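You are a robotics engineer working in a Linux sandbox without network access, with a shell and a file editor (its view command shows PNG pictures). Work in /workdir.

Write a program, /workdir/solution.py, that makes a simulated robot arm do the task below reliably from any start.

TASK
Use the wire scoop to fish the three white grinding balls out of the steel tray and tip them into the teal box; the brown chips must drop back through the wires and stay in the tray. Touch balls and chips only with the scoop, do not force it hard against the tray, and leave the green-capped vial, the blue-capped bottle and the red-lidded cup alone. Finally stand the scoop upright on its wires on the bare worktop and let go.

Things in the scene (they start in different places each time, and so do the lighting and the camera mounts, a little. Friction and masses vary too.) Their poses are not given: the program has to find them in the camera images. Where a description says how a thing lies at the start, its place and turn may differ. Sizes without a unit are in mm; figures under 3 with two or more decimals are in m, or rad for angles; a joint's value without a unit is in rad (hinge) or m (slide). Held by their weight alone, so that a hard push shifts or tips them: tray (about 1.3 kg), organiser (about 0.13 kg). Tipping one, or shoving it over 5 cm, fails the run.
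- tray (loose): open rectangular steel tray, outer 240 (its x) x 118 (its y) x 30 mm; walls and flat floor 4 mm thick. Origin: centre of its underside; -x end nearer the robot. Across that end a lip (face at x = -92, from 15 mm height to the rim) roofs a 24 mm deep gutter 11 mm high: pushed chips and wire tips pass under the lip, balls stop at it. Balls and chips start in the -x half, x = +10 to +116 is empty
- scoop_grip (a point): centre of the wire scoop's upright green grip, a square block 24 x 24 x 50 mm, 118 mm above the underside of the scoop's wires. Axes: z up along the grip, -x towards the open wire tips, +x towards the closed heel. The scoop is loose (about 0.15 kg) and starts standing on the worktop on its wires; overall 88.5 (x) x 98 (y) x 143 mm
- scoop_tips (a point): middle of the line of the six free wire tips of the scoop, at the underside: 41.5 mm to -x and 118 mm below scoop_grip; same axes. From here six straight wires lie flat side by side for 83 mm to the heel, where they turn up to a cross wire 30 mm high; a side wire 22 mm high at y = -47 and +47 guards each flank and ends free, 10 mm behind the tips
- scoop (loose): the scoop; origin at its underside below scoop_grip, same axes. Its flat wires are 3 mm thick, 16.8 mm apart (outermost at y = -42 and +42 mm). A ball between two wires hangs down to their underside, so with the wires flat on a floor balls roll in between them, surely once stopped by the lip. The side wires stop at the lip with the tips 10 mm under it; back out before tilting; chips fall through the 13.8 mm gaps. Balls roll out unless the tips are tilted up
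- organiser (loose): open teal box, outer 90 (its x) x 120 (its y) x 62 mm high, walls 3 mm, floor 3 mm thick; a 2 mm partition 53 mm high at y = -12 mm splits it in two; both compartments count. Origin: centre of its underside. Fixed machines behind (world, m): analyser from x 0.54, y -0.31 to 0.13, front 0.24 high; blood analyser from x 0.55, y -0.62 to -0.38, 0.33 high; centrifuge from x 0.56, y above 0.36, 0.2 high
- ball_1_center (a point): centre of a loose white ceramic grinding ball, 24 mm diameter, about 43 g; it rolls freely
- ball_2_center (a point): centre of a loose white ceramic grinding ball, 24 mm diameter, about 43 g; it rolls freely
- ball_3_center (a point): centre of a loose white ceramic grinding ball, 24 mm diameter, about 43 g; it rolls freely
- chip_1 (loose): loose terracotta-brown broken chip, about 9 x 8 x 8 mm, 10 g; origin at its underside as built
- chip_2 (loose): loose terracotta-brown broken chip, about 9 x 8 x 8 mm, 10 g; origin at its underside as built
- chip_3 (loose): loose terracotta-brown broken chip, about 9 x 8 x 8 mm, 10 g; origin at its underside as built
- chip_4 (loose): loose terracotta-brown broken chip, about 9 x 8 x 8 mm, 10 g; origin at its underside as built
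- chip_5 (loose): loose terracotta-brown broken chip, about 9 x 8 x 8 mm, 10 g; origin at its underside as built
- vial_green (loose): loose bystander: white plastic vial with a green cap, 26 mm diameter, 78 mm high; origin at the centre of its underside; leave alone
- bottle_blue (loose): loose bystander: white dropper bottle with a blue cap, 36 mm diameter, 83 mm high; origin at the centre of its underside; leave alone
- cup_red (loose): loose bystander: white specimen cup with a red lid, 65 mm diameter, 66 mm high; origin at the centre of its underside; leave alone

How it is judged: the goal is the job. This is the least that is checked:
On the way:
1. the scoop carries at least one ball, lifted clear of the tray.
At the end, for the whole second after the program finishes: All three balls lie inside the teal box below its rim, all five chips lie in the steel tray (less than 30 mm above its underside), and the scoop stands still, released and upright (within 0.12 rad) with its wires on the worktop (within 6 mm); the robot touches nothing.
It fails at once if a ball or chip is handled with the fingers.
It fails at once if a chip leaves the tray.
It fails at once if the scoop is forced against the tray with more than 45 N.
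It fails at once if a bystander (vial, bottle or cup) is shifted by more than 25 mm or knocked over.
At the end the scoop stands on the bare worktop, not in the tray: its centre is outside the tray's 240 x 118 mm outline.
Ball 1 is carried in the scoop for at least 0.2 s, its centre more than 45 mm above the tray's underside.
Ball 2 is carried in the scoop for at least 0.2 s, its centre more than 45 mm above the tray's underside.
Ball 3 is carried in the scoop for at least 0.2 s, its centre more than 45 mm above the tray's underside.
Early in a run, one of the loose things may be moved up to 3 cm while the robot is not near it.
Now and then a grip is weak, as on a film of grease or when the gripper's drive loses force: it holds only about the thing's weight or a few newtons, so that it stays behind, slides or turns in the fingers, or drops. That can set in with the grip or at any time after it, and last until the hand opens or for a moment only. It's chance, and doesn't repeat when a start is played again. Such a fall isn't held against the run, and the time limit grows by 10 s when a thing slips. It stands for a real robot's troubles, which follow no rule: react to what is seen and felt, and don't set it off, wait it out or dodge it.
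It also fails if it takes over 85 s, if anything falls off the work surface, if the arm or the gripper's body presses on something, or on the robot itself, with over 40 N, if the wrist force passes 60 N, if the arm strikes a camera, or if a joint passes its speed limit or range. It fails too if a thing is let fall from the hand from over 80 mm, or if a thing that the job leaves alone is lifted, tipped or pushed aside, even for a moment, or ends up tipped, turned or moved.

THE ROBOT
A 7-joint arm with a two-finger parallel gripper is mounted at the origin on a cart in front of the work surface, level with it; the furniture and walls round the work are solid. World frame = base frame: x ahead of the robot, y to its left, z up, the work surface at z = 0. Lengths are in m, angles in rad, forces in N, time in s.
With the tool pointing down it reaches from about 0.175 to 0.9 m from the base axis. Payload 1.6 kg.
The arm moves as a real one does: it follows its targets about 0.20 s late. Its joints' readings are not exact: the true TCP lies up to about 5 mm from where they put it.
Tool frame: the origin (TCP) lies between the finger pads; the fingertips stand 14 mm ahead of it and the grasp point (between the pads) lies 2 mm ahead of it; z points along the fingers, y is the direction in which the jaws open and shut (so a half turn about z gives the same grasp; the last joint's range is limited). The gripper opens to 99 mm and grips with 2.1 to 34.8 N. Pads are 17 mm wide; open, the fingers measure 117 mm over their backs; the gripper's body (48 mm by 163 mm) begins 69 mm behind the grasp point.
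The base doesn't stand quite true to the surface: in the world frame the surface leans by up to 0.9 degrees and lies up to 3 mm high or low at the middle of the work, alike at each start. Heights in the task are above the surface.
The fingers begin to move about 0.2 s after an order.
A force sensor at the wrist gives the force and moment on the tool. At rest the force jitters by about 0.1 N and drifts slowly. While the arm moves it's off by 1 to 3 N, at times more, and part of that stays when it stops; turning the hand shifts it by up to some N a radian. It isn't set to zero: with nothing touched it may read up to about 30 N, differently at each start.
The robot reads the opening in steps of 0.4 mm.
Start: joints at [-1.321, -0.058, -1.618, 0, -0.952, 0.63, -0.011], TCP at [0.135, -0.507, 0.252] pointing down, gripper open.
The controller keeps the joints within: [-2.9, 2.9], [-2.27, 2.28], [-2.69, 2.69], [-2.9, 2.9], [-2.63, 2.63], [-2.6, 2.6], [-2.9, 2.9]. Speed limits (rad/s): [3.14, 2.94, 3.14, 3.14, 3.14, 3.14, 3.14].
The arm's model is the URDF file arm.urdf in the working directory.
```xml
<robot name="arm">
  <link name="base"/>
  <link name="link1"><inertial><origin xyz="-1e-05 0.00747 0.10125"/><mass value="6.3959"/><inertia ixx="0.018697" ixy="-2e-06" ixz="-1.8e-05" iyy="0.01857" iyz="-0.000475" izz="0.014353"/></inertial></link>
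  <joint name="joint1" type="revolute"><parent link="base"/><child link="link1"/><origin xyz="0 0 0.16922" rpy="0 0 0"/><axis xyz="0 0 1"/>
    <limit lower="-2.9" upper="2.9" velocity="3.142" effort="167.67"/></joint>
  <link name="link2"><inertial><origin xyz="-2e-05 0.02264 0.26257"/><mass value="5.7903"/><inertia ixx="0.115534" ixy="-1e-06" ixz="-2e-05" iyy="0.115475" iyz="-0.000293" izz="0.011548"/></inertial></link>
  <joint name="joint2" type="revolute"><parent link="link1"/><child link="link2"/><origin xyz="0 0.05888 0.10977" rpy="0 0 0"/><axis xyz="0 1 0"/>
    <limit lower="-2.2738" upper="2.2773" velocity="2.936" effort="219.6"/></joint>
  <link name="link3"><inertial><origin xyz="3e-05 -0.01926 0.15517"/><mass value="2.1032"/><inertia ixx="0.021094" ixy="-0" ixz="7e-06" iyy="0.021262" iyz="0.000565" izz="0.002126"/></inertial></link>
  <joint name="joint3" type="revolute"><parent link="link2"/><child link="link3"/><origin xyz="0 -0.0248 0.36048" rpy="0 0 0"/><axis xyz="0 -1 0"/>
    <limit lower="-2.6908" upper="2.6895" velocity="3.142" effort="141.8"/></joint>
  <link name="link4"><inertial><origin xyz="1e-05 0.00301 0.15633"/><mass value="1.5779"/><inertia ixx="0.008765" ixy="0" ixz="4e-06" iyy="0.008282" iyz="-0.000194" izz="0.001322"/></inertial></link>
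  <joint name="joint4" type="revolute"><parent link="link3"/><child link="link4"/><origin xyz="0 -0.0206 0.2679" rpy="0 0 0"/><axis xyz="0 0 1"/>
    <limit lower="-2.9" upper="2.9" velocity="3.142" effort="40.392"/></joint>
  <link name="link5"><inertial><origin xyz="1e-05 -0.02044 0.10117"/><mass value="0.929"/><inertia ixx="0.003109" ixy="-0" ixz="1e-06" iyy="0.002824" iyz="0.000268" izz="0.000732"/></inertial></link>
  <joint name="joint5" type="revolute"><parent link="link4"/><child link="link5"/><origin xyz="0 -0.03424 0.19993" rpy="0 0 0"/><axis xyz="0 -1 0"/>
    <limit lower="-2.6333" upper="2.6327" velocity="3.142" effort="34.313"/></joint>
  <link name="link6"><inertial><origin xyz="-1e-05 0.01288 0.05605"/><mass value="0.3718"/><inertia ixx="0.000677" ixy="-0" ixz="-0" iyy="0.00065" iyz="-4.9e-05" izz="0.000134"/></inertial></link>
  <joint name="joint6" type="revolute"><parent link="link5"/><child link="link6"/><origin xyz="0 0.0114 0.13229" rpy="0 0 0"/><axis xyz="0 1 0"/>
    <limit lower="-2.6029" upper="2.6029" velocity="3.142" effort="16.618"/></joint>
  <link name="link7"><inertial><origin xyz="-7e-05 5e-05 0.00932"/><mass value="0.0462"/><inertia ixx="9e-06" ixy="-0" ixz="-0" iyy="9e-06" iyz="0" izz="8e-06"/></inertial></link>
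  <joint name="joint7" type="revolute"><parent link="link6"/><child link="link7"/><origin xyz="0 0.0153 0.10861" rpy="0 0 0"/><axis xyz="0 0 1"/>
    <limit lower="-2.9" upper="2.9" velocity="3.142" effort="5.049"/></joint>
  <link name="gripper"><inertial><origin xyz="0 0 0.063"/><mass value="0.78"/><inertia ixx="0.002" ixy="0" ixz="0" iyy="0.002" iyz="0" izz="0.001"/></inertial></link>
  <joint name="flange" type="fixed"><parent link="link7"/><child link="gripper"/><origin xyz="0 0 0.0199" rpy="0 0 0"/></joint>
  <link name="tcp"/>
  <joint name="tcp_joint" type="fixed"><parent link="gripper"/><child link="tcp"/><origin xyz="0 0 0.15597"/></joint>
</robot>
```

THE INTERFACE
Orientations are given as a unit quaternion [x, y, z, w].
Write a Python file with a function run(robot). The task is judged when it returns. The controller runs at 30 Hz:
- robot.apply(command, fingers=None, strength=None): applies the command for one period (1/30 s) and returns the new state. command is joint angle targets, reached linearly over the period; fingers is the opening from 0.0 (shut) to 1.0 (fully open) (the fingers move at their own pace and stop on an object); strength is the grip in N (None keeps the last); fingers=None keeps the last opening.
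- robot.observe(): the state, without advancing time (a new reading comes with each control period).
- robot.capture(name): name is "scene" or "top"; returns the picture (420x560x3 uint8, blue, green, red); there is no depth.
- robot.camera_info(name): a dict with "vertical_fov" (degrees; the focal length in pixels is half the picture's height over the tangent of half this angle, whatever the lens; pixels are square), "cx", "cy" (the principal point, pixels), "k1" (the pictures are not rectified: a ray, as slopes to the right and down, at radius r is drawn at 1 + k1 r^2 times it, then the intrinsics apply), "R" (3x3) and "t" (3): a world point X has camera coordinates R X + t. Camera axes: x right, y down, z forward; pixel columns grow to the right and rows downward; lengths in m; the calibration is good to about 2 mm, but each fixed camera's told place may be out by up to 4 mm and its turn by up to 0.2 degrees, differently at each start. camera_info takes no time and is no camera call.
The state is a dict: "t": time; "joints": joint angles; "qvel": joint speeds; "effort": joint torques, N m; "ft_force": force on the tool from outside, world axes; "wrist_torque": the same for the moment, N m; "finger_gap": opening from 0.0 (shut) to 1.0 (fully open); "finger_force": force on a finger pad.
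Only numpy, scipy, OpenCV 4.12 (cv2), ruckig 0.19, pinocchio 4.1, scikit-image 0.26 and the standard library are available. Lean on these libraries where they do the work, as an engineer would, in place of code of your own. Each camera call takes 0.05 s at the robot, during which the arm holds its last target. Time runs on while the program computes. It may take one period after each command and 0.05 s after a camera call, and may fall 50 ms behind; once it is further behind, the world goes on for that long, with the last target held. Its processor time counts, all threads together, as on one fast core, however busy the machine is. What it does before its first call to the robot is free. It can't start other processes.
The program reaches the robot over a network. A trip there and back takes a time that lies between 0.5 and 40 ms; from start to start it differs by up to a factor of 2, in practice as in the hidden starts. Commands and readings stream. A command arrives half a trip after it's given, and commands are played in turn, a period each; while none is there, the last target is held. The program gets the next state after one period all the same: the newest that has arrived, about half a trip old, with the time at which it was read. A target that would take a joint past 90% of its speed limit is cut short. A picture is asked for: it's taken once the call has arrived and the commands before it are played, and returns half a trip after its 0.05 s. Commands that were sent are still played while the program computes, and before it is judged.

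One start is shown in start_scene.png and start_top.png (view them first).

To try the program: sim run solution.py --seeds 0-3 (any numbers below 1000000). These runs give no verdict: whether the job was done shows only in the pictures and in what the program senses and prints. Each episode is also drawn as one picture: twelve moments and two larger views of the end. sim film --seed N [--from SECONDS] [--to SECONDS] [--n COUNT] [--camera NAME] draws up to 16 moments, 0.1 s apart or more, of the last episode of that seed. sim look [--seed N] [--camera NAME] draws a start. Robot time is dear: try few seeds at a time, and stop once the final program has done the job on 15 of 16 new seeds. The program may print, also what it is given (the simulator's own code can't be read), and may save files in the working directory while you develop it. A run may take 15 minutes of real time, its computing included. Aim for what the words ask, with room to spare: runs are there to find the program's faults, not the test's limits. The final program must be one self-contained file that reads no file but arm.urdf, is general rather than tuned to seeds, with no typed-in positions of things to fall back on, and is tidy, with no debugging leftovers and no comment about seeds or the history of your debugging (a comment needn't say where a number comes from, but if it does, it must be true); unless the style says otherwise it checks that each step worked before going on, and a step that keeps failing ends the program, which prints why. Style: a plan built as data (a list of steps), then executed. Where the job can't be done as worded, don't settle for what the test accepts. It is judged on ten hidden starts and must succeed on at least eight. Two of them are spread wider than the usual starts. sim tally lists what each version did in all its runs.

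```bash
cd /workdir; ls -la; sim --help; nproc; python3 -V
```

View /workdir/start_scene.png

View /workdir/start_top.png

```text
total 568
drwxr-xr-x  3 agent agent   4096 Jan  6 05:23 .
drwxr-xr-x 23 root  root    4096 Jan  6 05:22 ..
-rw-r--r--  1 agent agent   3472 Jan  1  1970 arm.urdf
drwxr-xr-x  2 agent agent   4096 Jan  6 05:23 pics
-rw-r--r--  1 agent agent 238728 Jan  1  1970 start_scene.png
-rw-r--r--  1 agent agent 322362 Jan  1  1970 start_top.png
usage: sim [-h] {run,look,film,tally} ...

positional arguments:
  {run,look,film,tally}

options:
  -h, --help            show this help message and exit
4
Python 3.13.15
```

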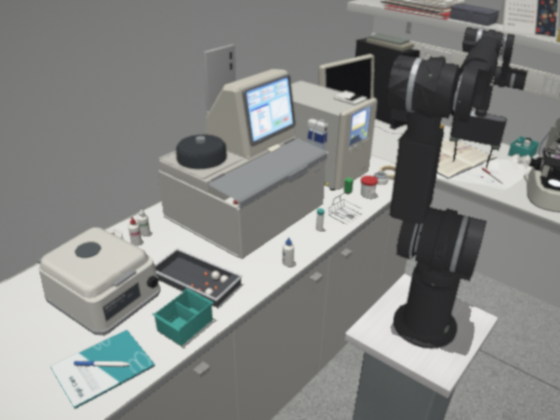

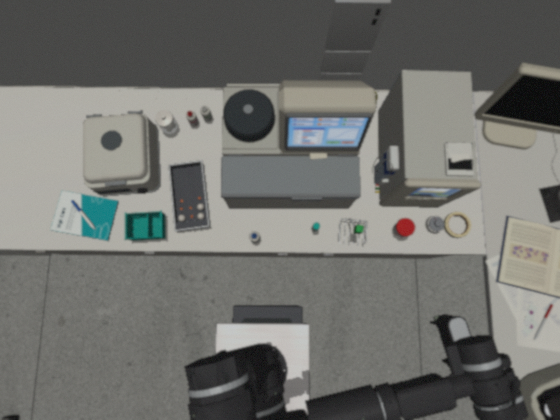

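```bash
cd /workdir; for c in run look film tally; do sim $c --help; done; ls pics; cat arm.urdf | head -5
python3 -c "
import cv2
a=cv2.imread('start_top.png');b=cv2.imread('start_scene.png')
cv2.imwrite('/tmp/a.png',cv2.resize(a[140:270,110:430],None,fx=5,fy=5,interpolation=cv2.INTER_CUBIC))
cv2.imwrite('/tmp/b.png',cv2.resize(b[160:350,140:400],None,fx=5,fy=5,interpolation=cv2.INTER_CUBIC))"
```

View /tmp/a.png

View /tmp/b.png

```text
usage: sim run [-h] [--seeds SEEDS] [--film] program

positional arguments:
  program

options:
  -h, --help     show this help message and exit
  --seeds SEEDS
  --film
usage: sim look [-h] [--seed SEED] [--camera CAMERA]

options:
  -h, --help       show this help message and exit
  --seed SEED
  --camera CAMERA
usage: sim film [-h] [--seed SEED] [--from START] [--to STOP] [--n N]
                [--camera CAMERA]

options:
  -h, --help       show this help message and exit
  --seed SEED
  --from START
  --to STOP
  --n N
  --camera CAMERA
usage: sim tally [-h] [program]

positional arguments:
  program

options:
  -h, --help  show this help message and exit
<robot name="arm">
  <link name="base"/>
  <link name="link1"><inertial><origin xyz="-1e-05 0.00747 0.10125"/><mass value="6.3959"/><inertia ixx="0.018697" ixy="-2e-06" ixz="-1.8e-05" iyy="0.01857" iyz="-0.000475" izz="0.014353"/></inertial></link>
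  <joint name="joint1" type="revolute"><parent link="base"/><child link="link1"/><origin xyz="0 0 0.16922" rpy="0 0 0"/><axis xyz="0 0 1"/>
    <limit lower="-2.9" upper="2.9" velocity="3.142" effort="167.67"/></joint>
```

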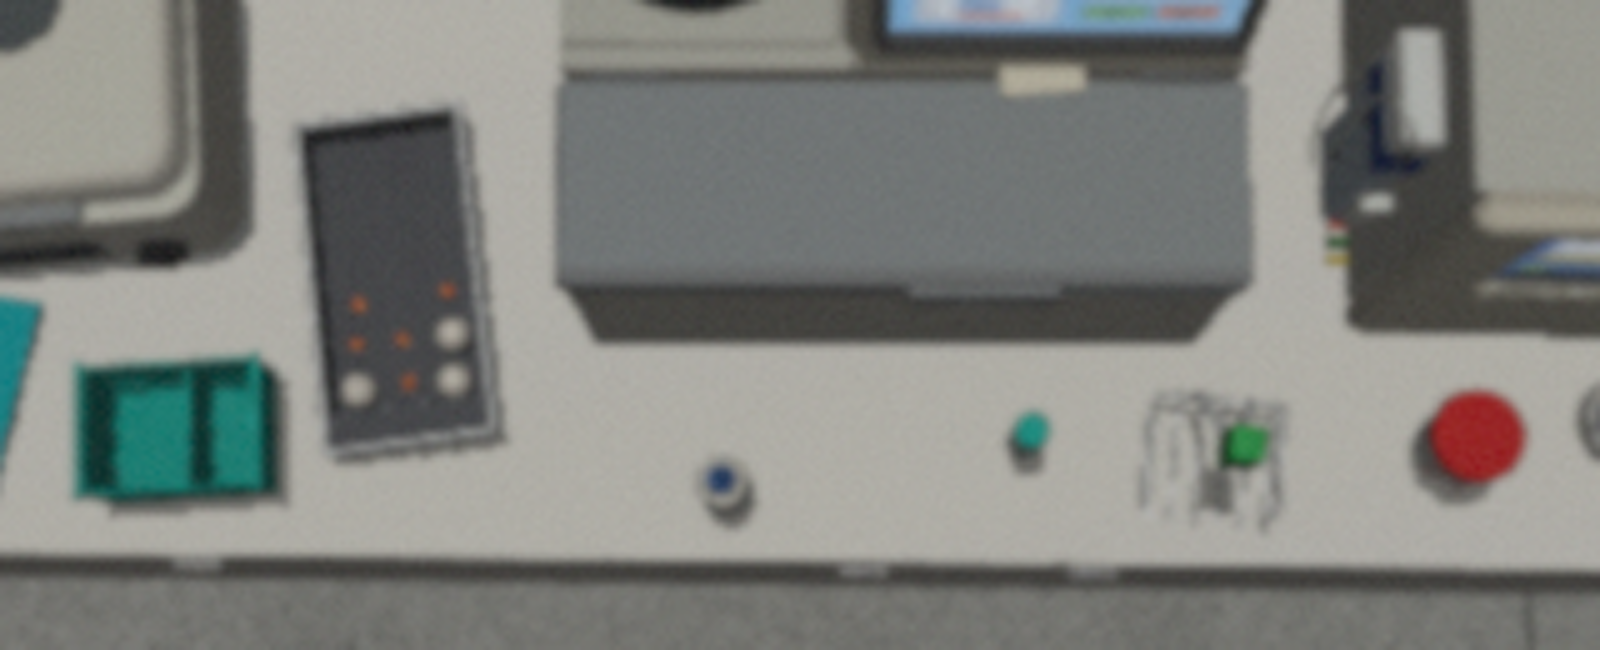

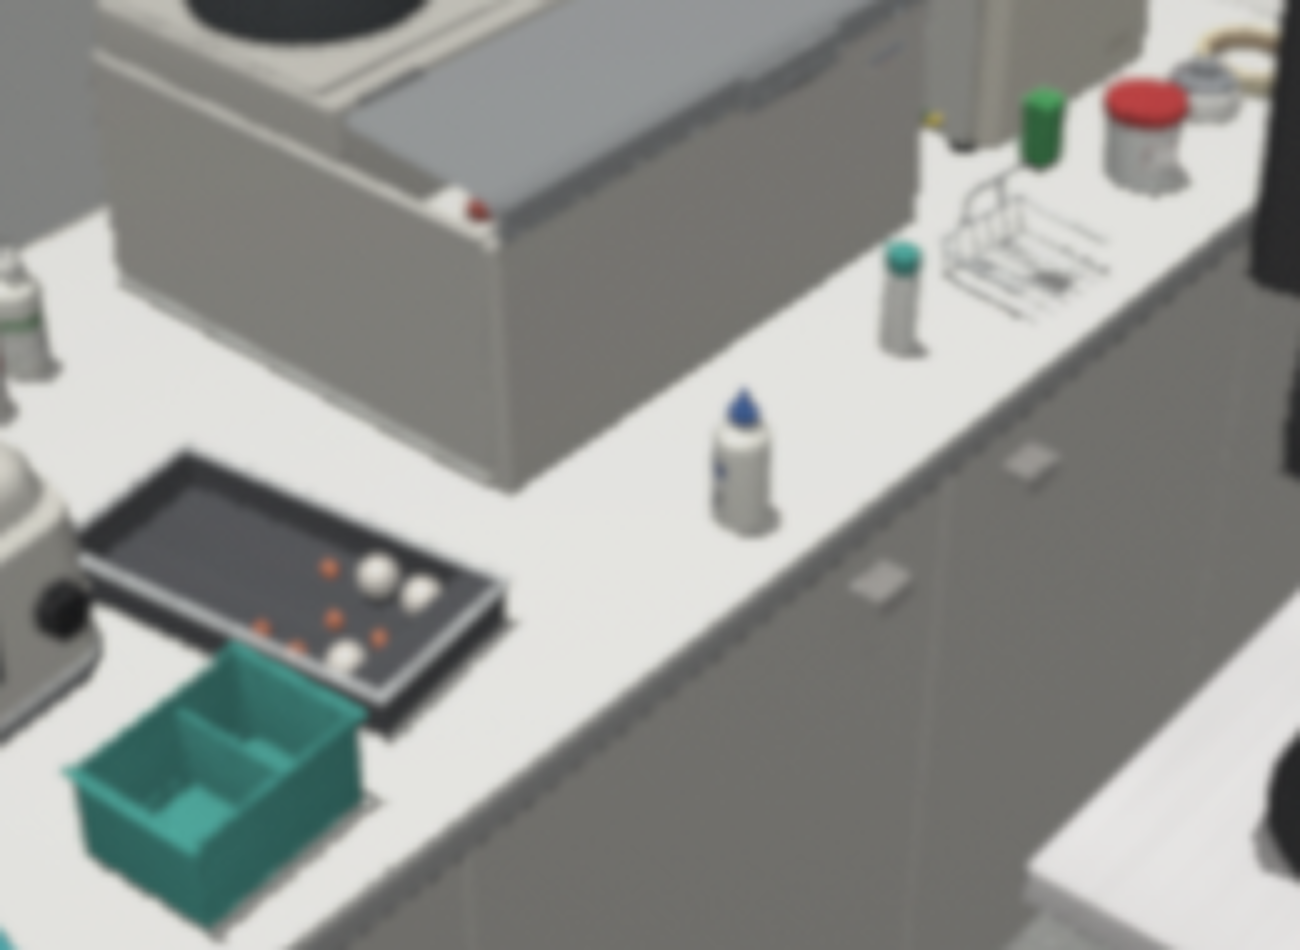

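```bash
cd /workdir; mkdir -p dev data; cat > dev/cap.py <<'E'
import numpy as np, pickle, time, os
def run(robot):
    d={n:dict(info=robot.camera_info(n),ims=[robot.capture(n) for _ in range(3)]) for n in('top','scene')}
    d['state']=robot.observe()
    name='data/cap_%d.pkl'%time.time_ns()
    pickle.dump(d,open(name,'wb'))
    print(name); print(d['top']['info'],d['scene']['info'],d['state'])
E
time sim run dev/cap.py --seeds 0-11; ls data pics
```

```text
seed 0: ran (1.67 s)
  peaks (forces smoothed over 0.04 s; joint_speed as a share of its limit): {'wrist_N': 0.02, 'joint_speed': 0.0}
  printed:
    data/cap_1799213027947108634.pkl
    {'vertical_fov': 56.73778087222953, 'cx': 279.38501937054843, 'cy': 210.51727837608823, 'k1': -0.0019999528187871632, 'R': array([[ 0.00398887, -0.9999882 ,  0.00277434],
           [-0.98195252, -0.0044415 , -0.18907546],
           [ 0.18908555, -0.00197007, -0.98195864]]), 't': array([-0.0219621 ,  0.55532151,  1.30729212])} {'vertical_fov': 44.76780685321427, 'cx': 279.9796270413144, 'cy': 215.50714960345175, 'k1': -0.1519983798070376, 'R': array([[-0.7794033 , -0.62582176, -0.02962477],
           [-0.31958345,  0.43779216, -0.84035971],
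           [ 0.53888488, -0.64551154, -0.54121893]]), 't': array([0.3720159 , 0.26341111, 1.31127197])} {'t': 0.375, 'joints': array([-1.32129584e+00, -5.76017634e-02, -1.61848903e+00,  6.24395145e-05,
           -9.51951941e-01,  6.29807387e-01, -1.13018377e-02]), 'qvel': array([-0.00070413, -0.00148615,  0.00290455, -0.00185081, -0.00103437,
            0.00054855, -0.0033228 ]), 'effort': array([-1.71774635e-01, -2.06105657e+01,  2.10752474e+01, -5.83577876e-01,
            1.49280187e+00,  1.35963910e-02, -9.25837505e-03]), 'ft_force': array([ 2.84898513,  5.51928849, -9.11692756]), 'wrist_torque': array([ 0.1844394 , -0.18106183, -0.05185037]), 'finger_force': 0.0, 'finger_gap': 0.9991525423728813}
seed 1: ran (1.73 s)
  peaks (forces smoothed over 0.04 s; joint_speed as a share of its limit): {'wrist_N': 0.02, 'joint_speed': 0.0}
  printed:
    data/cap_1799213028047086436.pkl
    {'vertical_fov': 56.73778087222953, 'cx': 279.38501937054843, 'cy': 210.51727837608823, 'k1': -0.0019999528187871632, 'R': array([[-0.01921298, -0.99980236,  0.00510822],
           [-0.98614895,  0.01810824, -0.16487068],
           [ 0.16474559, -0.00820512, -0.98630197]]), 't': array([-0.02966707,  0.52531926,  1.31717562])} {'vertical_fov': 44.76780685321427, 'cx': 279.9796270413144, 'cy': 215.50714960345175, 'k1': -0.1519983798070376, 'R': array([[-0.75722983, -0.6530537 , -0.01112879],
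           [-0.34690977,  0.41656923, -0.84031166],
           [ 0.55340455, -0.63244837, -0.54198936]]), 't': array([0.41144848, 0.27658725, 1.30960754])} {'t': 0.425, 'joints': array([-1.32129913e+00, -5.76000275e-02, -1.61848571e+00,  6.84405412e-05,
           -9.51950527e-01,  6.29803962e-01, -1.12944822e-02]), 'qvel': array([ 0.00202245, -0.00137206, -0.00231948,  0.00246822, -0.00311839,
           -0.00053964,  0.00031586]), 'effort': array([-1.60888421e-01, -2.06243806e+01,  2.10777524e+01, -5.97250717e-01,
            1.48032076e+00, -9.23798808e-03, -6.54107470e-03]), 'ft_force': array([ 0.79586202, -5.18599686, -2.54291988]), 'wrist_torque': array([-0.07058324, -0.00213989, -0.01537039]), 'finger_force': 0.0, 'finger_gap': 0.9991525423728813}
seed 2: ran (1.72 s)
  peaks (forces smoothed over 0.04 s; joint_speed as a share of its limit): {'wrist_N': 0.02, 'joint_speed': 0.0}
  printed:
    data/cap_1799213027714182488.pkl
    {'vertical_fov': 56.73778087222953, 'cx': 279.38501937054843, 'cy': 210.51727837608823, 'k1': -0.0019999528187871632, 'R': array([[-0.0286508 , -0.99956203, -0.00740849],
           [-0.98258866,  0.02952385, -0.18343354],
           [ 0.18357192,  0.00202398, -0.9830042 ]]), 't': array([-0.01629049,  0.53989133,  1.33617755])} {'vertical_fov': 44.76780685321427, 'cx': 279.9796270413144, 'cy': 215.50714960345175, 'k1': -0.1519983798070376, 'R': array([[-0.76120812, -0.64848918, -0.00489737],
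           [-0.34981986,  0.41696019, -0.83891017],
           [ 0.54606617, -0.63687204, -0.54424787]]), 't': array([0.3722949 , 0.28026524, 1.31495658])} {'t': 0.4083, 'joints': array([-1.32129946e+00, -5.76003284e-02, -1.61849180e+00,  6.62237358e-05,
           -9.51956869e-01,  6.29805439e-01, -1.12996015e-02]), 'qvel': array([ 0.00085992,  0.00310226,  0.00192202,  0.00070663, -0.0025871 ,
           -0.0046284 , -0.00073011]), 'effort': array([-1.54192283e-01, -2.06457568e+01,  2.10776727e+01, -5.83443623e-01,
            1.47736180e+00, -2.57080148e-02,  7.45959850e-03]), 'ft_force': array([-0.29487575, -1.95340455, -7.9186697 ]), 'wrist_torque': array([-0.00102325,  0.11853517, -0.02887102]), 'finger_force': 0.0, 'finger_gap': 0.9991525423728813}
seed 3: ran (1.71 s)
  peaks (forces smoothed over 0.04 s; joint_speed as a share of its limit): {'wrist_N': 0.02, 'joint_speed': 0.0}
  printed:
    data/cap_1799213027871775520.pkl
    {'vertical_fov': 56.73778087222953, 'cx': 279.38501937054843, 'cy': 210.51727837608823, 'k1': -0.0019999528187871632, 'R': array([[-0.0123697 , -0.99990685, -0.00576946],
           [-0.98504221,  0.01317715, -0.17180863],
           [ 0.17186866,  0.00355794, -0.98511345]]), 't': array([-0.02363908,  0.53812656,  1.3354299 ])} {'vertical_fov': 44.76780685321427, 'cx': 279.9796270413144, 'cy': 215.50714960345175, 'k1': -0.1519983798070376, 'R': array([[-0.75151113, -0.65960127,  0.01253752],
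           [-0.36484856,  0.39970341, -0.84090589],
           [ 0.5496513 , -0.63652443, -0.54103613]]), 't': array([0.38365273, 0.29598819, 1.31731634])} {'t': 0.4, 'joints': array([-1.32129691e+00, -5.75993230e-02, -1.61848583e+00,  6.76779106e-05,
           -9.51949076e-01,  6.29804474e-01, -1.12957517e-02]), 'qvel': array([-0.00138868,  0.00083657, -0.00109533,  0.00142834, -0.00432207,
            0.00246558,  0.00085788]), 'effort': array([-1.50516047e-01, -2.06201974e+01,  2.10612796e+01, -5.67942111e-01,
            1.45880337e+00,  4.00377015e-04,  1.60710883e-02]), 'ft_force': array([ 2.5780963 , -0.17091789,  0.23912914]), 'wrist_torque': array([ 0.00492098, -0.0272637 , -0.02912675]), 'finger_force': 0.0, 'finger_gap': 0.9991525423728813}
seed 4: ran (1.73 s)
  peaks (forces smoothed over 0.04 s; joint_speed as a share of its limit): {'wrist_N': 0.02, 'joint_speed': 0.0}
  printed:
    data/cap_1799213036679670720.pkl
    {'vertical_fov': 56.73778087222953, 'cx': 279.38501937054843, 'cy': 210.51727837608823, 'k1': -0.0019999528187871632, 'R': array([[-0.03124789, -0.99950543,  0.00352922],
           [-0.98113828,  0.02999938, -0.19096519],
           [ 0.19076487, -0.00942991, -0.98159046]]), 't': array([-0.02529172,  0.56165081,  1.29997037])} {'vertical_fov': 44.76780685321427, 'cx': 279.9796270413144, 'cy': 215.50714960345175, 'k1': -0.1519983798070376, 'R': array([[-0.76250239, -0.64698455, -0.00104436],
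           [-0.35393222,  0.4184763 , -0.83642667],
           [ 0.54159217, -0.6374077 , -0.54807786]]), 't': array([0.39320307, 0.2827807 , 1.33135115])} {'t': 0.425, 'joints': array([-1.32129926e+00, -5.76014772e-02, -1.61848759e+00,  6.31594677e-05,
           -9.51949457e-01,  6.29809485e-01, -1.13002164e-02]), 'qvel': array([ 1.47567005e-03, -3.71247102e-03,  2.61110945e-05, -2.20973015e-03,
           -5.24392010e-03, -8.73520644e-04,  2.81548765e-03]), 'effort': array([-1.67184395e-01, -2.06424508e+01,  2.10773243e+01, -5.79865858e-01,
            1.45501066e+00,  1.16053612e-02, -6.13771074e-04]), 'ft_force': array([-6.36227149, -0.52531183, -1.999468  ]), 'wrist_torque': array([ 0.00162397,  0.21406872, -0.05855221]), 'finger_force': 0.0, 'finger_gap': 0.9991525423728813}
seed 5: ran (1.73 s)
  peaks (forces smoothed over 0.04 s; joint_speed as a share of its limit): {'wrist_N': 0.02, 'joint_speed': 0.0}
  printed:
    data/cap_1799213036727687115.pkl
    {'vertical_fov': 56.73778087222953, 'cx': 279.38501937054843, 'cy': 210.51727837608823, 'k1': -0.0019999528187871632, 'R': array([[-1.82849653e-02, -9.99832572e-01,  6.98864554e-04],
           [-9.80481653e-01,  1.77942120e-02, -1.95803711e-01],
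           [ 1.95758492e-01, -4.26548795e-03, -9.80642860e-01]]), 't': array([-0.02525472,  0.5475115 ,  1.33109664])} {'vertical_fov': 44.76780685321427, 'cx': 279.9796270413144, 'cy': 215.50714960345175, 'k1': -0.1519983798070376, 'R': array([[-0.75942525, -0.65033859, -0.01824857],
           [-0.32872763,  0.40777103, -0.85185734],
           [ 0.56143695, -0.64092316, -0.52345588]]), 't': array([0.41328157, 0.29315638, 1.31232784])} {'t': 0.425, 'joints': array([-1.32129806e+00, -5.75958815e-02, -1.61848603e+00,  6.26599400e-05,
           -9.51948785e-01,  6.29808473e-01, -1.13013542e-02]), 'qvel': array([ 8.23849029e-04,  3.35809643e-05, -2.72381674e-03,  8.63350193e-06,
            1.49969448e-04,  1.13091789e-03,  4.08890218e-03]), 'effort': array([-1.72751577e-01, -2.06442817e+01,  2.10820521e+01, -6.06037889e-01,
            1.47399587e+00,  2.00643589e-02,  9.64153798e-03]), 'ft_force': array([ 1.3670218 , -6.56065963, -1.08587916]), 'wrist_torque': array([-0.3611669 , -0.11376907,  0.21697308]), 'finger_force': 0.0, 'finger_gap': 0.9991525423728813}
seed 6: ran (1.71 s)
  peaks (forces smoothed over 0.04 s; joint_speed as a share of its limit): {'wrist_N': 0.02, 'joint_speed': 0.0}
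  printed:
    data/cap_1799213036863584912.pkl
    {'vertical_fov': 56.73778087222953, 'cx': 279.38501937054843, 'cy': 210.51727837608823, 'k1': -0.0019999528187871632, 'R': array([[ 0.02284468, -0.99973798, -0.00144677],
           [-0.98339036, -0.02221044, -0.18013911],
           [ 0.18005978,  0.00553796, -0.98364008]]), 't': array([-0.05298094,  0.53303187,  1.33805521])} {'vertical_fov': 44.76780685321427, 'cx': 279.9796270413144, 'cy': 215.50714960345175, 'k1': -0.1519983798070376, 'R': array([[-0.77271569, -0.63421994, -0.02599088],
           [-0.32525907,  0.43078427, -0.8418025 ],
           [ 0.5450844 , -0.64202023, -0.53915955]]), 't': array([0.40933942, 0.28559685, 1.32947826])} {'t': 0.4, 'joints': array([-1.32129639e+00, -5.75968849e-02, -1.61848668e+00,  6.49571538e-05,
           -9.51952923e-01,  6.29800290e-01, -1.13008030e-02]), 'qvel': array([-0.0002823 , -0.00383692, -0.00068894, -0.00159845, -0.00085046,
           -0.00070696,  0.00029908]), 'effort': array([-1.55445230e-01, -2.05923929e+01,  2.10759026e+01, -5.80732619e-01,
            1.48946095e+00, -5.28961367e-03,  7.79881118e-03]), 'ft_force': array([-2.73408252,  7.40511133,  0.86315557]), 'wrist_torque': array([0.2036136 , 0.05649994, 0.20302248]), 'finger_force': 0.0, 'finger_gap': 0.9991525423728813}
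seed 7: ran (1.67 s)
  peaks (forces smoothed over 0.04 s; joint_speed as a share of its limit): {'wrist_N': 0.02, 'joint_speed': 0.0}
  printed:
    data/cap_1799213037549665673.pkl
    {'vertical_fov': 56.73778087222953, 'cx': 279.38501937054843, 'cy': 210.51727837608823, 'k1': -0.0019999528187871632, 'R': array([[-0.01669238, -0.99954831,  0.0249909 ],
           [-0.98518208,  0.01217511, -0.17107904],
           [ 0.1706975 , -0.0274763 , -0.98494031]]), 't': array([-0.04786988,  0.53452743,  1.30918565])} {'vertical_fov': 44.76780685321427, 'cx': 279.9796270413144, 'cy': 215.50714960345175, 'k1': -0.1519983798070376, 'R': array([[-0.76036799, -0.64923175, -0.01840266],
           [-0.32615211,  0.40617892, -0.85360616],
           [ 0.56166299, -0.64305274, -0.52059376]]), 't': array([0.38338862, 0.29614211, 1.3067867 ])} {'t': 0.375, 'joints': array([-1.32130042e+00, -5.75993931e-02, -1.61848451e+00,  6.71851604e-05,
           -9.51954263e-01,  6.29805626e-01, -1.13025778e-02]), 'qvel': array([-0.0016807 ,  0.00126877, -0.00243307, -0.0015783 , -0.00127854,
            0.00392531, -0.00012688]), 'effort': array([-1.40725981e-01, -2.06157215e+01,  2.10805903e+01, -5.65630968e-01,
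            1.47781558e+00,  3.10740546e-03, -1.28673667e-02]), 'ft_force': array([ 1.63153747, -5.16248156,  0.31787932]), 'wrist_torque': array([-0.11274536, -0.03402053,  0.04540747]), 'finger_force': 0.0, 'finger_gap': 0.9991525423728813}
seed 8: ran (1.71 s)
  peaks (forces smoothed over 0.04 s; joint_speed as a share of its limit): {'wrist_N': 0.02, 'joint_speed': 0.0}
  printed:
    data/cap_1799213045216095426.pkl
    {'vertical_fov': 56.73778087222953, 'cx': 279.38501937054843, 'cy': 210.51727837608823, 'k1': -0.0019999528187871632, 'R': array([[-0.02798033, -0.99956663,  0.00914645],
           [-0.97954384,  0.02559345, -0.19959671],
           [ 0.19927612, -0.01454413, -0.97983544]]), 't': array([-0.0270391 ,  0.54966254,  1.31907441])} {'vertical_fov': 44.76780685321427, 'cx': 279.9796270413144, 'cy': 215.50714960345175, 'k1': -0.1519983798070376, 'R': array([[-0.74538995, -0.66660644,  0.00544783],
           [-0.35576695,  0.39087591, -0.84890865],
           [ 0.56375855, -0.63470613, -0.52851152]]), 't': array([0.38956619, 0.30985514, 1.32917528])} {'t': 0.4, 'joints': array([-1.32129560e+00, -5.76009795e-02, -1.61848961e+00,  6.78725797e-05,
           -9.51951819e-01,  6.29802539e-01, -1.12950038e-02]), 'qvel': array([-0.00148215, -0.00168536, -0.00100818, -0.00470711, -0.0009793 ,
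            0.00015804,  0.00036649]), 'effort': array([-1.63130967e-01, -2.06262478e+01,  2.10796908e+01, -6.10976459e-01,
            1.47490456e+00,  1.01049790e-02,  2.04361286e-02]), 'ft_force': array([-0.03726283,  0.54564654,  4.51298105]), 'wrist_torque': array([-0.07509551,  0.02763231,  0.00263828]), 'finger_force': 0.0, 'finger_gap': 0.9991525423728813}
seed 9: ran (1.67 s)
  peaks (forces smoothed over 0.04 s; joint_speed as a share of its limit): {'wrist_N': 0.02, 'joint_speed': 0.0}
  printed:
    data/cap_1799213048170150059.pkl
    {'vertical_fov': 56.73778087222953, 'cx': 279.38501937054843, 'cy': 210.51727837608823, 'k1': -0.0019999528187871632, 'R': array([[ 0.01097131, -0.99987422, -0.01145292],
           [-0.9800062 , -0.00847634, -0.1987863 ],
           [ 0.19866422,  0.01340488, -0.97997594]]), 't': array([-0.02207271,  0.5464125 ,  1.32669264])} {'vertical_fov': 44.76780685321427, 'cx': 279.9796270413144, 'cy': 215.50714960345175, 'k1': -0.1519983798070376, 'R': array([[-0.78020124, -0.62539496, -0.01292946],
           [-0.31817098,  0.41455551, -0.85259073],
           [ 0.53856593, -0.66107856, -0.52241925]]), 't': array([0.37331612, 0.28546871, 1.33100743])} {'t': 0.3667, 'joints': array([-1.32129371e+00, -5.75997944e-02, -1.61848832e+00,  6.71766695e-05,
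           -9.51952886e-01,  6.29802567e-01, -1.13010419e-02]), 'qvel': array([-0.00054781,  0.00133555,  0.0008605 , -0.00190309,  0.00575089,
            0.00135478,  0.00029849]), 'effort': array([-1.50085162e-01, -2.06212609e+01,  2.10871450e+01, -5.87495035e-01,
            1.47650749e+00,  1.55779153e-02, -9.01304188e-05]), 'ft_force': array([-2.78464939, -2.12673022, -4.24227595]), 'wrist_torque': array([ 0.09200956, -0.06639228, -0.02898248]), 'finger_force': 0.0, 'finger_gap': 0.9991525423728813}
seed 10: ran (1.71 s)
  peaks (forces smoothed over 0.04 s; joint_speed as a share of its limit): {'wrist_N': 0.02, 'joint_speed': 0.0}
  printed:
    data/cap_1799213043903618637.pkl
    {'vertical_fov': 56.73778087222953, 'cx': 279.38501937054843, 'cy': 210.51727837608823, 'k1': -0.0019999528187871632, 'R': array([[-0.02868398, -0.99953094,  0.01073001],
           [-0.98288966,  0.02624925, -0.18231537],
           [ 0.18194819, -0.01577595, -0.98318156]]), 't': array([-0.03875334,  0.54223515,  1.33898337])} {'vertical_fov': 44.76780685321427, 'cx': 279.9796270413144, 'cy': 215.50714960345175, 'k1': -0.1519983798070376, 'R': array([[-0.74563356, -0.66615858,  0.01622768],
           [-0.36473914,  0.38763086, -0.84658589],
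           [ 0.55767011, -0.63716173, -0.53200469]]), 't': array([0.38203494, 0.28972098, 1.3200538 ])} {'t': 0.4, 'joints': array([-1.32129950e+00, -5.75981437e-02, -1.61848844e+00,  6.69158456e-05,
           -9.51948918e-01,  6.29805374e-01, -1.13030808e-02]), 'qvel': array([ 0.00074759,  0.00168624, -0.00079012,  0.00106709,  0.00076842,
            0.00101244,  0.00312661]), 'effort': array([-1.74424952e-01, -2.06205015e+01,  2.10849791e+01, -6.07263124e-01,
            1.48124479e+00, -9.22908452e-03, -1.29274866e-02]), 'ft_force': array([1.81532948, 9.61099247, 5.43659794]), 'wrist_torque': array([-0.28203764, -0.13384605,  0.33845203]), 'finger_force': 0.0, 'finger_gap': 0.9991525423728813}
seed 11: ran (1.67 s)
  peaks (forces smoothed over 0.04 s; joint_speed as a share of its limit): {'wrist_N': 0.02, 'joint_speed': 0.0}
  printed:
    data/cap_1799213048208098216.pkl
    {'vertical_fov': 56.73778087222953, 'cx': 279.38501937054843, 'cy': 210.51727837608823, 'k1': -0.0019999528187871632, 'R': array([[ 1.65328399e-02, -9.99859566e-01,  2.74112639e-03],
           [-9.78359740e-01, -1.67427259e-02, -2.06232639e-01],
           [ 2.06249570e-01,  7.27803493e-04, -9.78499149e-01]]), 't': array([-0.03914392,  0.55672643,  1.29573013])} {'vertical_fov': 44.76780685321427, 'cx': 279.9796270413144, 'cy': 215.50714960345175, 'k1': -0.1519983798070376, 'R': array([[-0.74914596, -0.66228369,  0.01267478],
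           [-0.36889596,  0.40123332, -0.83840777],
           [ 0.55017825, -0.63276546, -0.5448961 ]]), 't': array([0.38306387, 0.28518854, 1.33995377])} {'t': 0.375, 'joints': array([-1.32129430e+00, -5.75990129e-02, -1.61849354e+00,  6.78050060e-05,
           -9.51948258e-01,  6.29807407e-01, -1.13007152e-02]), 'qvel': array([-4.74524605e-03,  1.71580416e-03,  1.95555698e-04, -1.46049293e-03,
            7.27684695e-05, -7.32156327e-04, -9.32404020e-04]), 'effort': array([-1.67959728e-01, -2.06403992e+01,  2.10642198e+01, -6.01006774e-01,
            1.45459283e+00,  2.16550578e-03,  1.76531294e-02]), 'ft_force': array([-4.29761246,  3.04021684, -3.1581217 ]), 'wrist_torque': array([-0.04706994, -0.03330877,  0.02376309]), 'finger_force': 0.0, 'finger_gap': 0.9991525423728813}
12 run
data:
cap_1799213027714182488.pkl
cap_1799213027871775520.pkl
cap_1799213027947108634.pkl
cap_1799213028047086436.pkl
cap_1799213036679670720.pkl
cap_1799213036727687115.pkl
cap_1799213036863584912.pkl
cap_1799213037549665673.pkl
cap_1799213043903618637.pkl
cap_1799213045216095426.pkl
cap_1799213048170150059.pkl
cap_1799213048208098216.pkl

pics:

real	0m29.292s
user	0m0.024s
sys	0m0.004s
```

```bash
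cd /workdir/data; i=0; for n in 27947108634 28047086436 27714182488 27871775520 36679670720 36727687115 36863584912 37549665673 45216095426 48170150059 43903618637 48208098216; do mv cap_17992130$n.pkl s$i.pkl; i=$((i+1)); done; cd ..
cat > dev/ortho.py <<'E'
import numpy as np,cv2,pickle
def proj(info,X):
    c=X@info['R'].T+info['t']; s=c[...,:2]/c[...,2:]
    s=s*(1+info['k1']*(s**2).sum(-1,keepdims=True))
    f=210/np.tan(np.radians(info['vertical_fov']/2))
    return s*f+[info['cx'],info['cy']]
def ortho(im,info,z,x0,x1,y0,y1,res):
    xs=np.arange(x1,x0,-res);ys=np.arange(y1,y0,-res)
    X=np.stack(list(np.meshgrid(xs,ys,indexing='ij'))+[np.full((len(xs),len(ys)),z)],-1)
    p=proj(info,X).astype('f4')
    return cv2.remap(im,p[...,0],p[...,1],cv2.INTER_CUBIC)
if __name__=='__main__':
    rows=[]
    for s in range(12):
        d=pickle.load(open(f'data/s{s}.pkl','rb'))
        im=np.mean(d['top']['ims'],0).astype('u1')
        rows.append(ortho(im,d['top']['info'],0,.3,.72,-.65,.65,.0015))
    cv2.imwrite('/tmp/a.png',np.hstack([np.vstack(rows[:6]),np.vstack(rows[6:])]))
    a=d['top']['ims'];print(np.std(a[0].astype(float)-a[1]))
E
python3 dev/ortho.py; ls run; sim tally
```

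View /tmp/a.png

```text
2.0209308617508346
version 1, dev/cap.py: 12 runs, on seeds 0-11; peak wrist force 0 N, highest fall 0 mm, largest shift of a thing to be left alone 0 mm
The program as it stands hasn't run.
ls: cannot access 'run': No such file or directory
```

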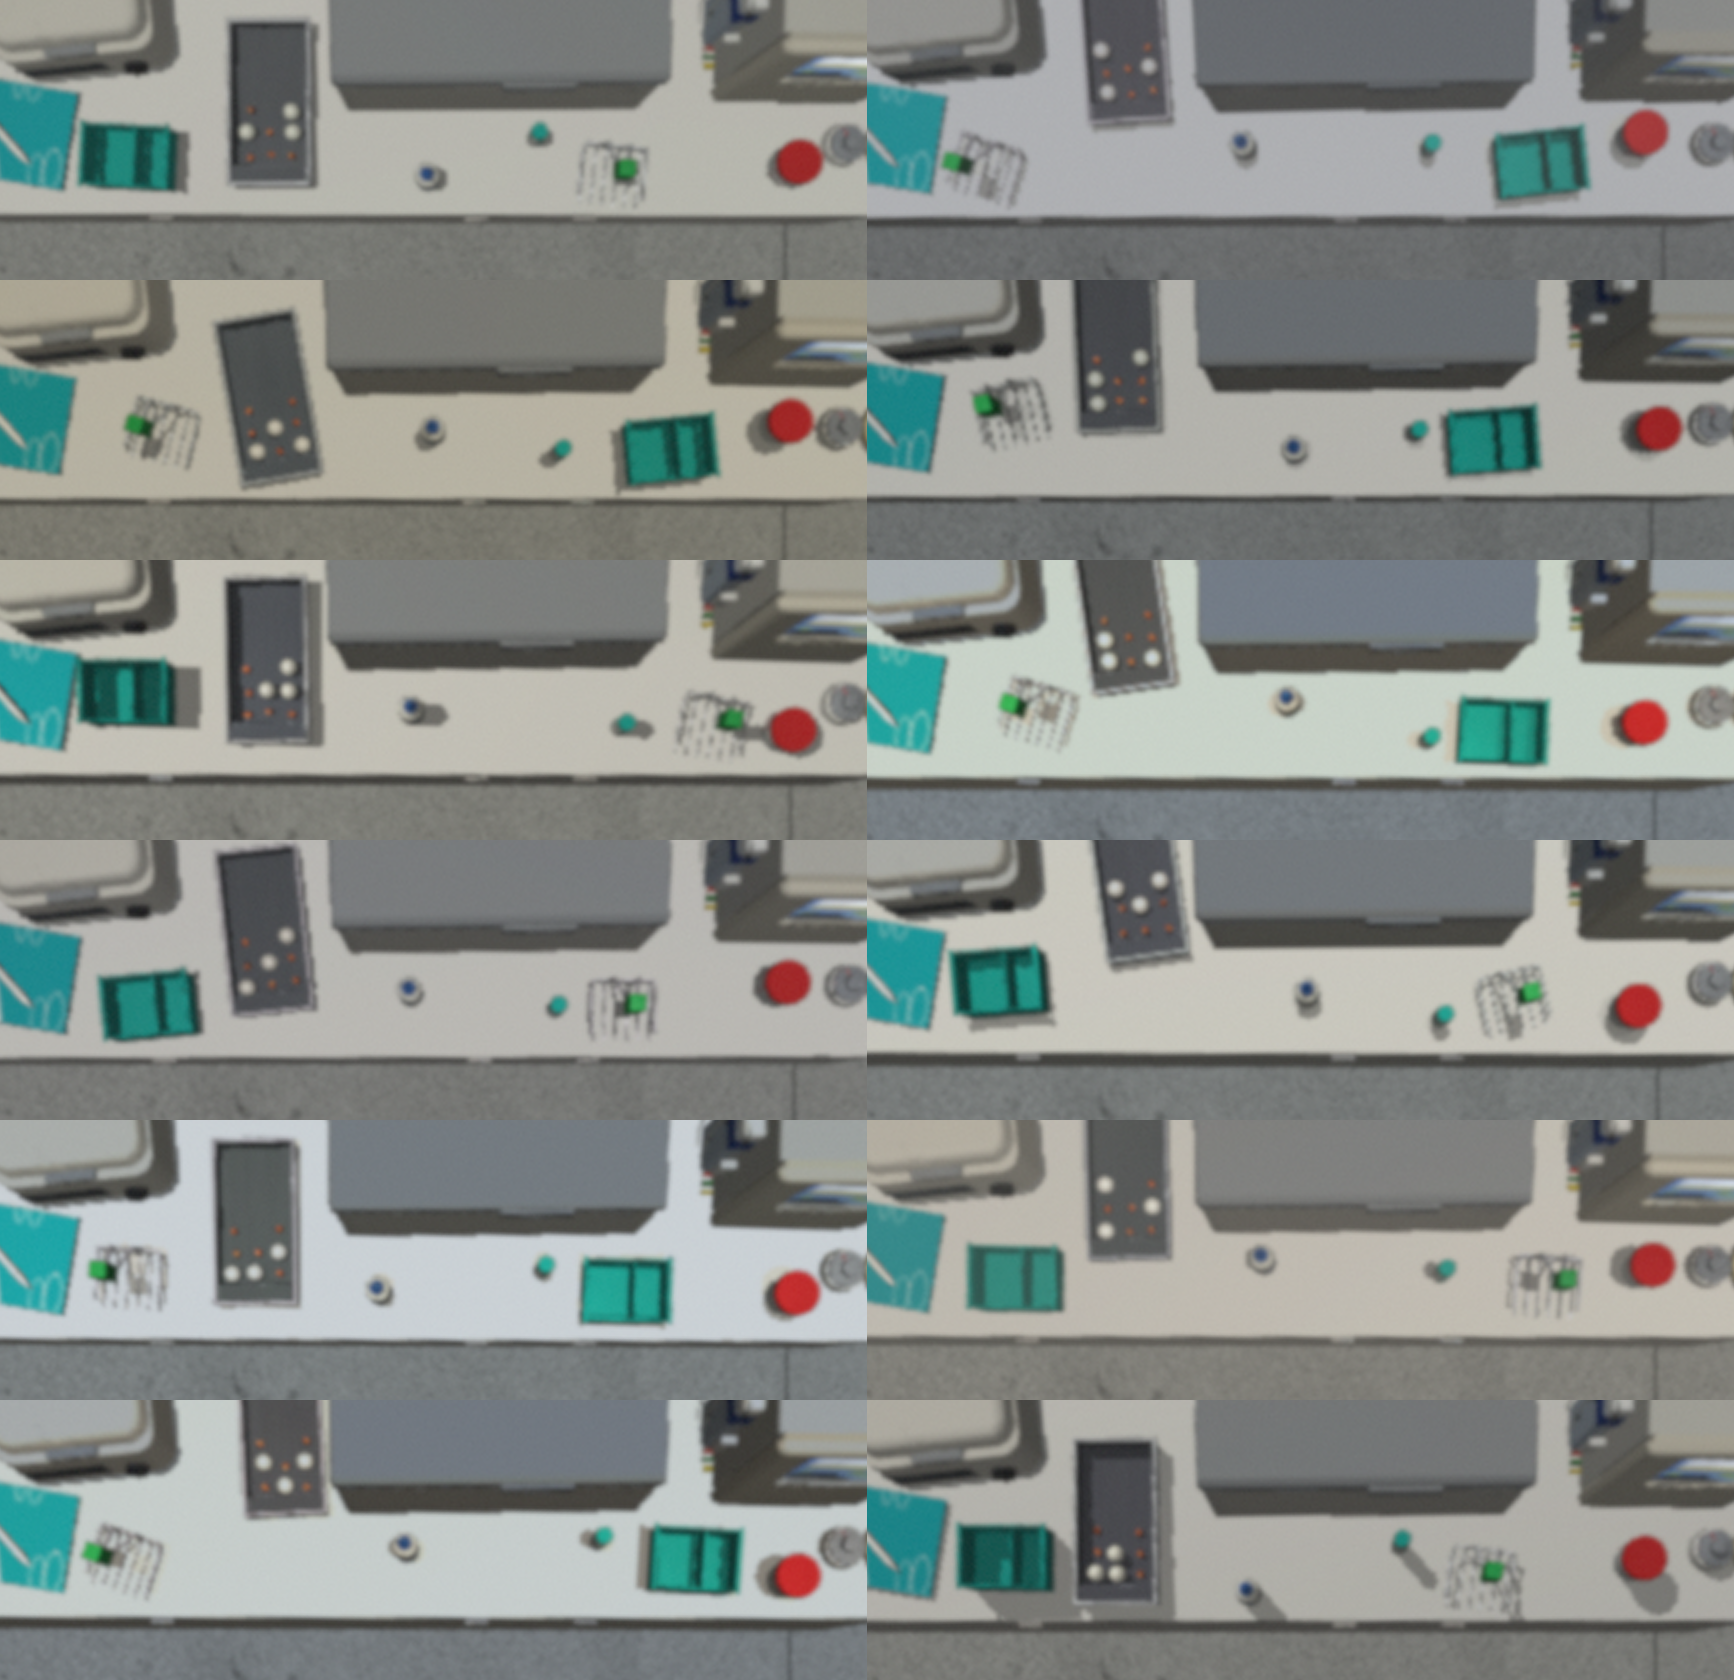

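```bash
cd /workdir; cat > /tmp/k.py <<'E'
import pinocchio as pin,numpy as np,pickle,cv2,sys
sys.path.insert(0,'dev');from ortho import *
np.set_printoptions(precision=3,suppress=True)
m=pin.buildModelFromUrdf('arm.urdf');d=m.createData()
q=np.array([-1.321,-0.058,-1.618,0,-0.952,0.63,-0.011]);pin.framesForwardKinematics(m,d,q)
print(d.oMf[m.getFrameId('tcp')]);[print(d.oMi[i].translation) for i in range(8)]
T=[]
for s in [0,1,3,4,5,11]:
    D=pickle.load(open(f'data/s{s}.pkl','rb'));col=[]
    for c in('top','scene'):
        I=D[c]['info'];print(c,-I['R'].T@I['t'])
        im=np.mean(D[c]['ims'],0).astype('u1')
        for X,w in (([.46,-.3 if s in(0,4,11) else .44,.06],40),([.62,.25,.02],56)):
            p=proj(I,np.array(X)).astype(int)
            col.append(cv2.resize(im[p[1]-w:p[1]+w,p[0]-w:p[0]+w],(330,330),interpolation=cv2.INTER_CUBIC))
    T.append(np.vstack(col))
cv2.imwrite('/tmp/a.png',np.hstack(T))
E
python3 /tmp/k.py; sim look --seed 1 --camera scene
```

View /tmp/a.png

```text
  R =
    -0.25785     0.966185 -0.000100699
    0.966185      0.25785  0.000394704
 0.000407322  4.48072e-06           -1
  p =  0.135461 -0.506932  0.252509

[0. 0. 0.]
[0.    0.    0.169]
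[0.057 0.015 0.279]
[0.028 0.029 0.639]
[ 0.074 -0.236  0.642]
[ 0.09  -0.438  0.644]
[ 0.121 -0.511  0.537]
[ 0.135 -0.507  0.428]
top [ 0.298 -0.017  1.389]
scene [-0.332  0.964  0.942]
top [ 0.3   -0.028  1.386]
scene [-0.317  0.982  0.947]
top [ 0.3   -0.035  1.408]
scene [-0.328  0.973  0.957]
top [ 0.302 -0.03   1.383]
scene [-0.321  0.985  0.967]
top [ 0.276 -0.029  1.413]
scene [-0.327  0.99   0.944]
top [ 0.278 -0.031  1.383]
scene [-0.345  0.987  0.964]
picture: /workdir/pics/look_1.png
```

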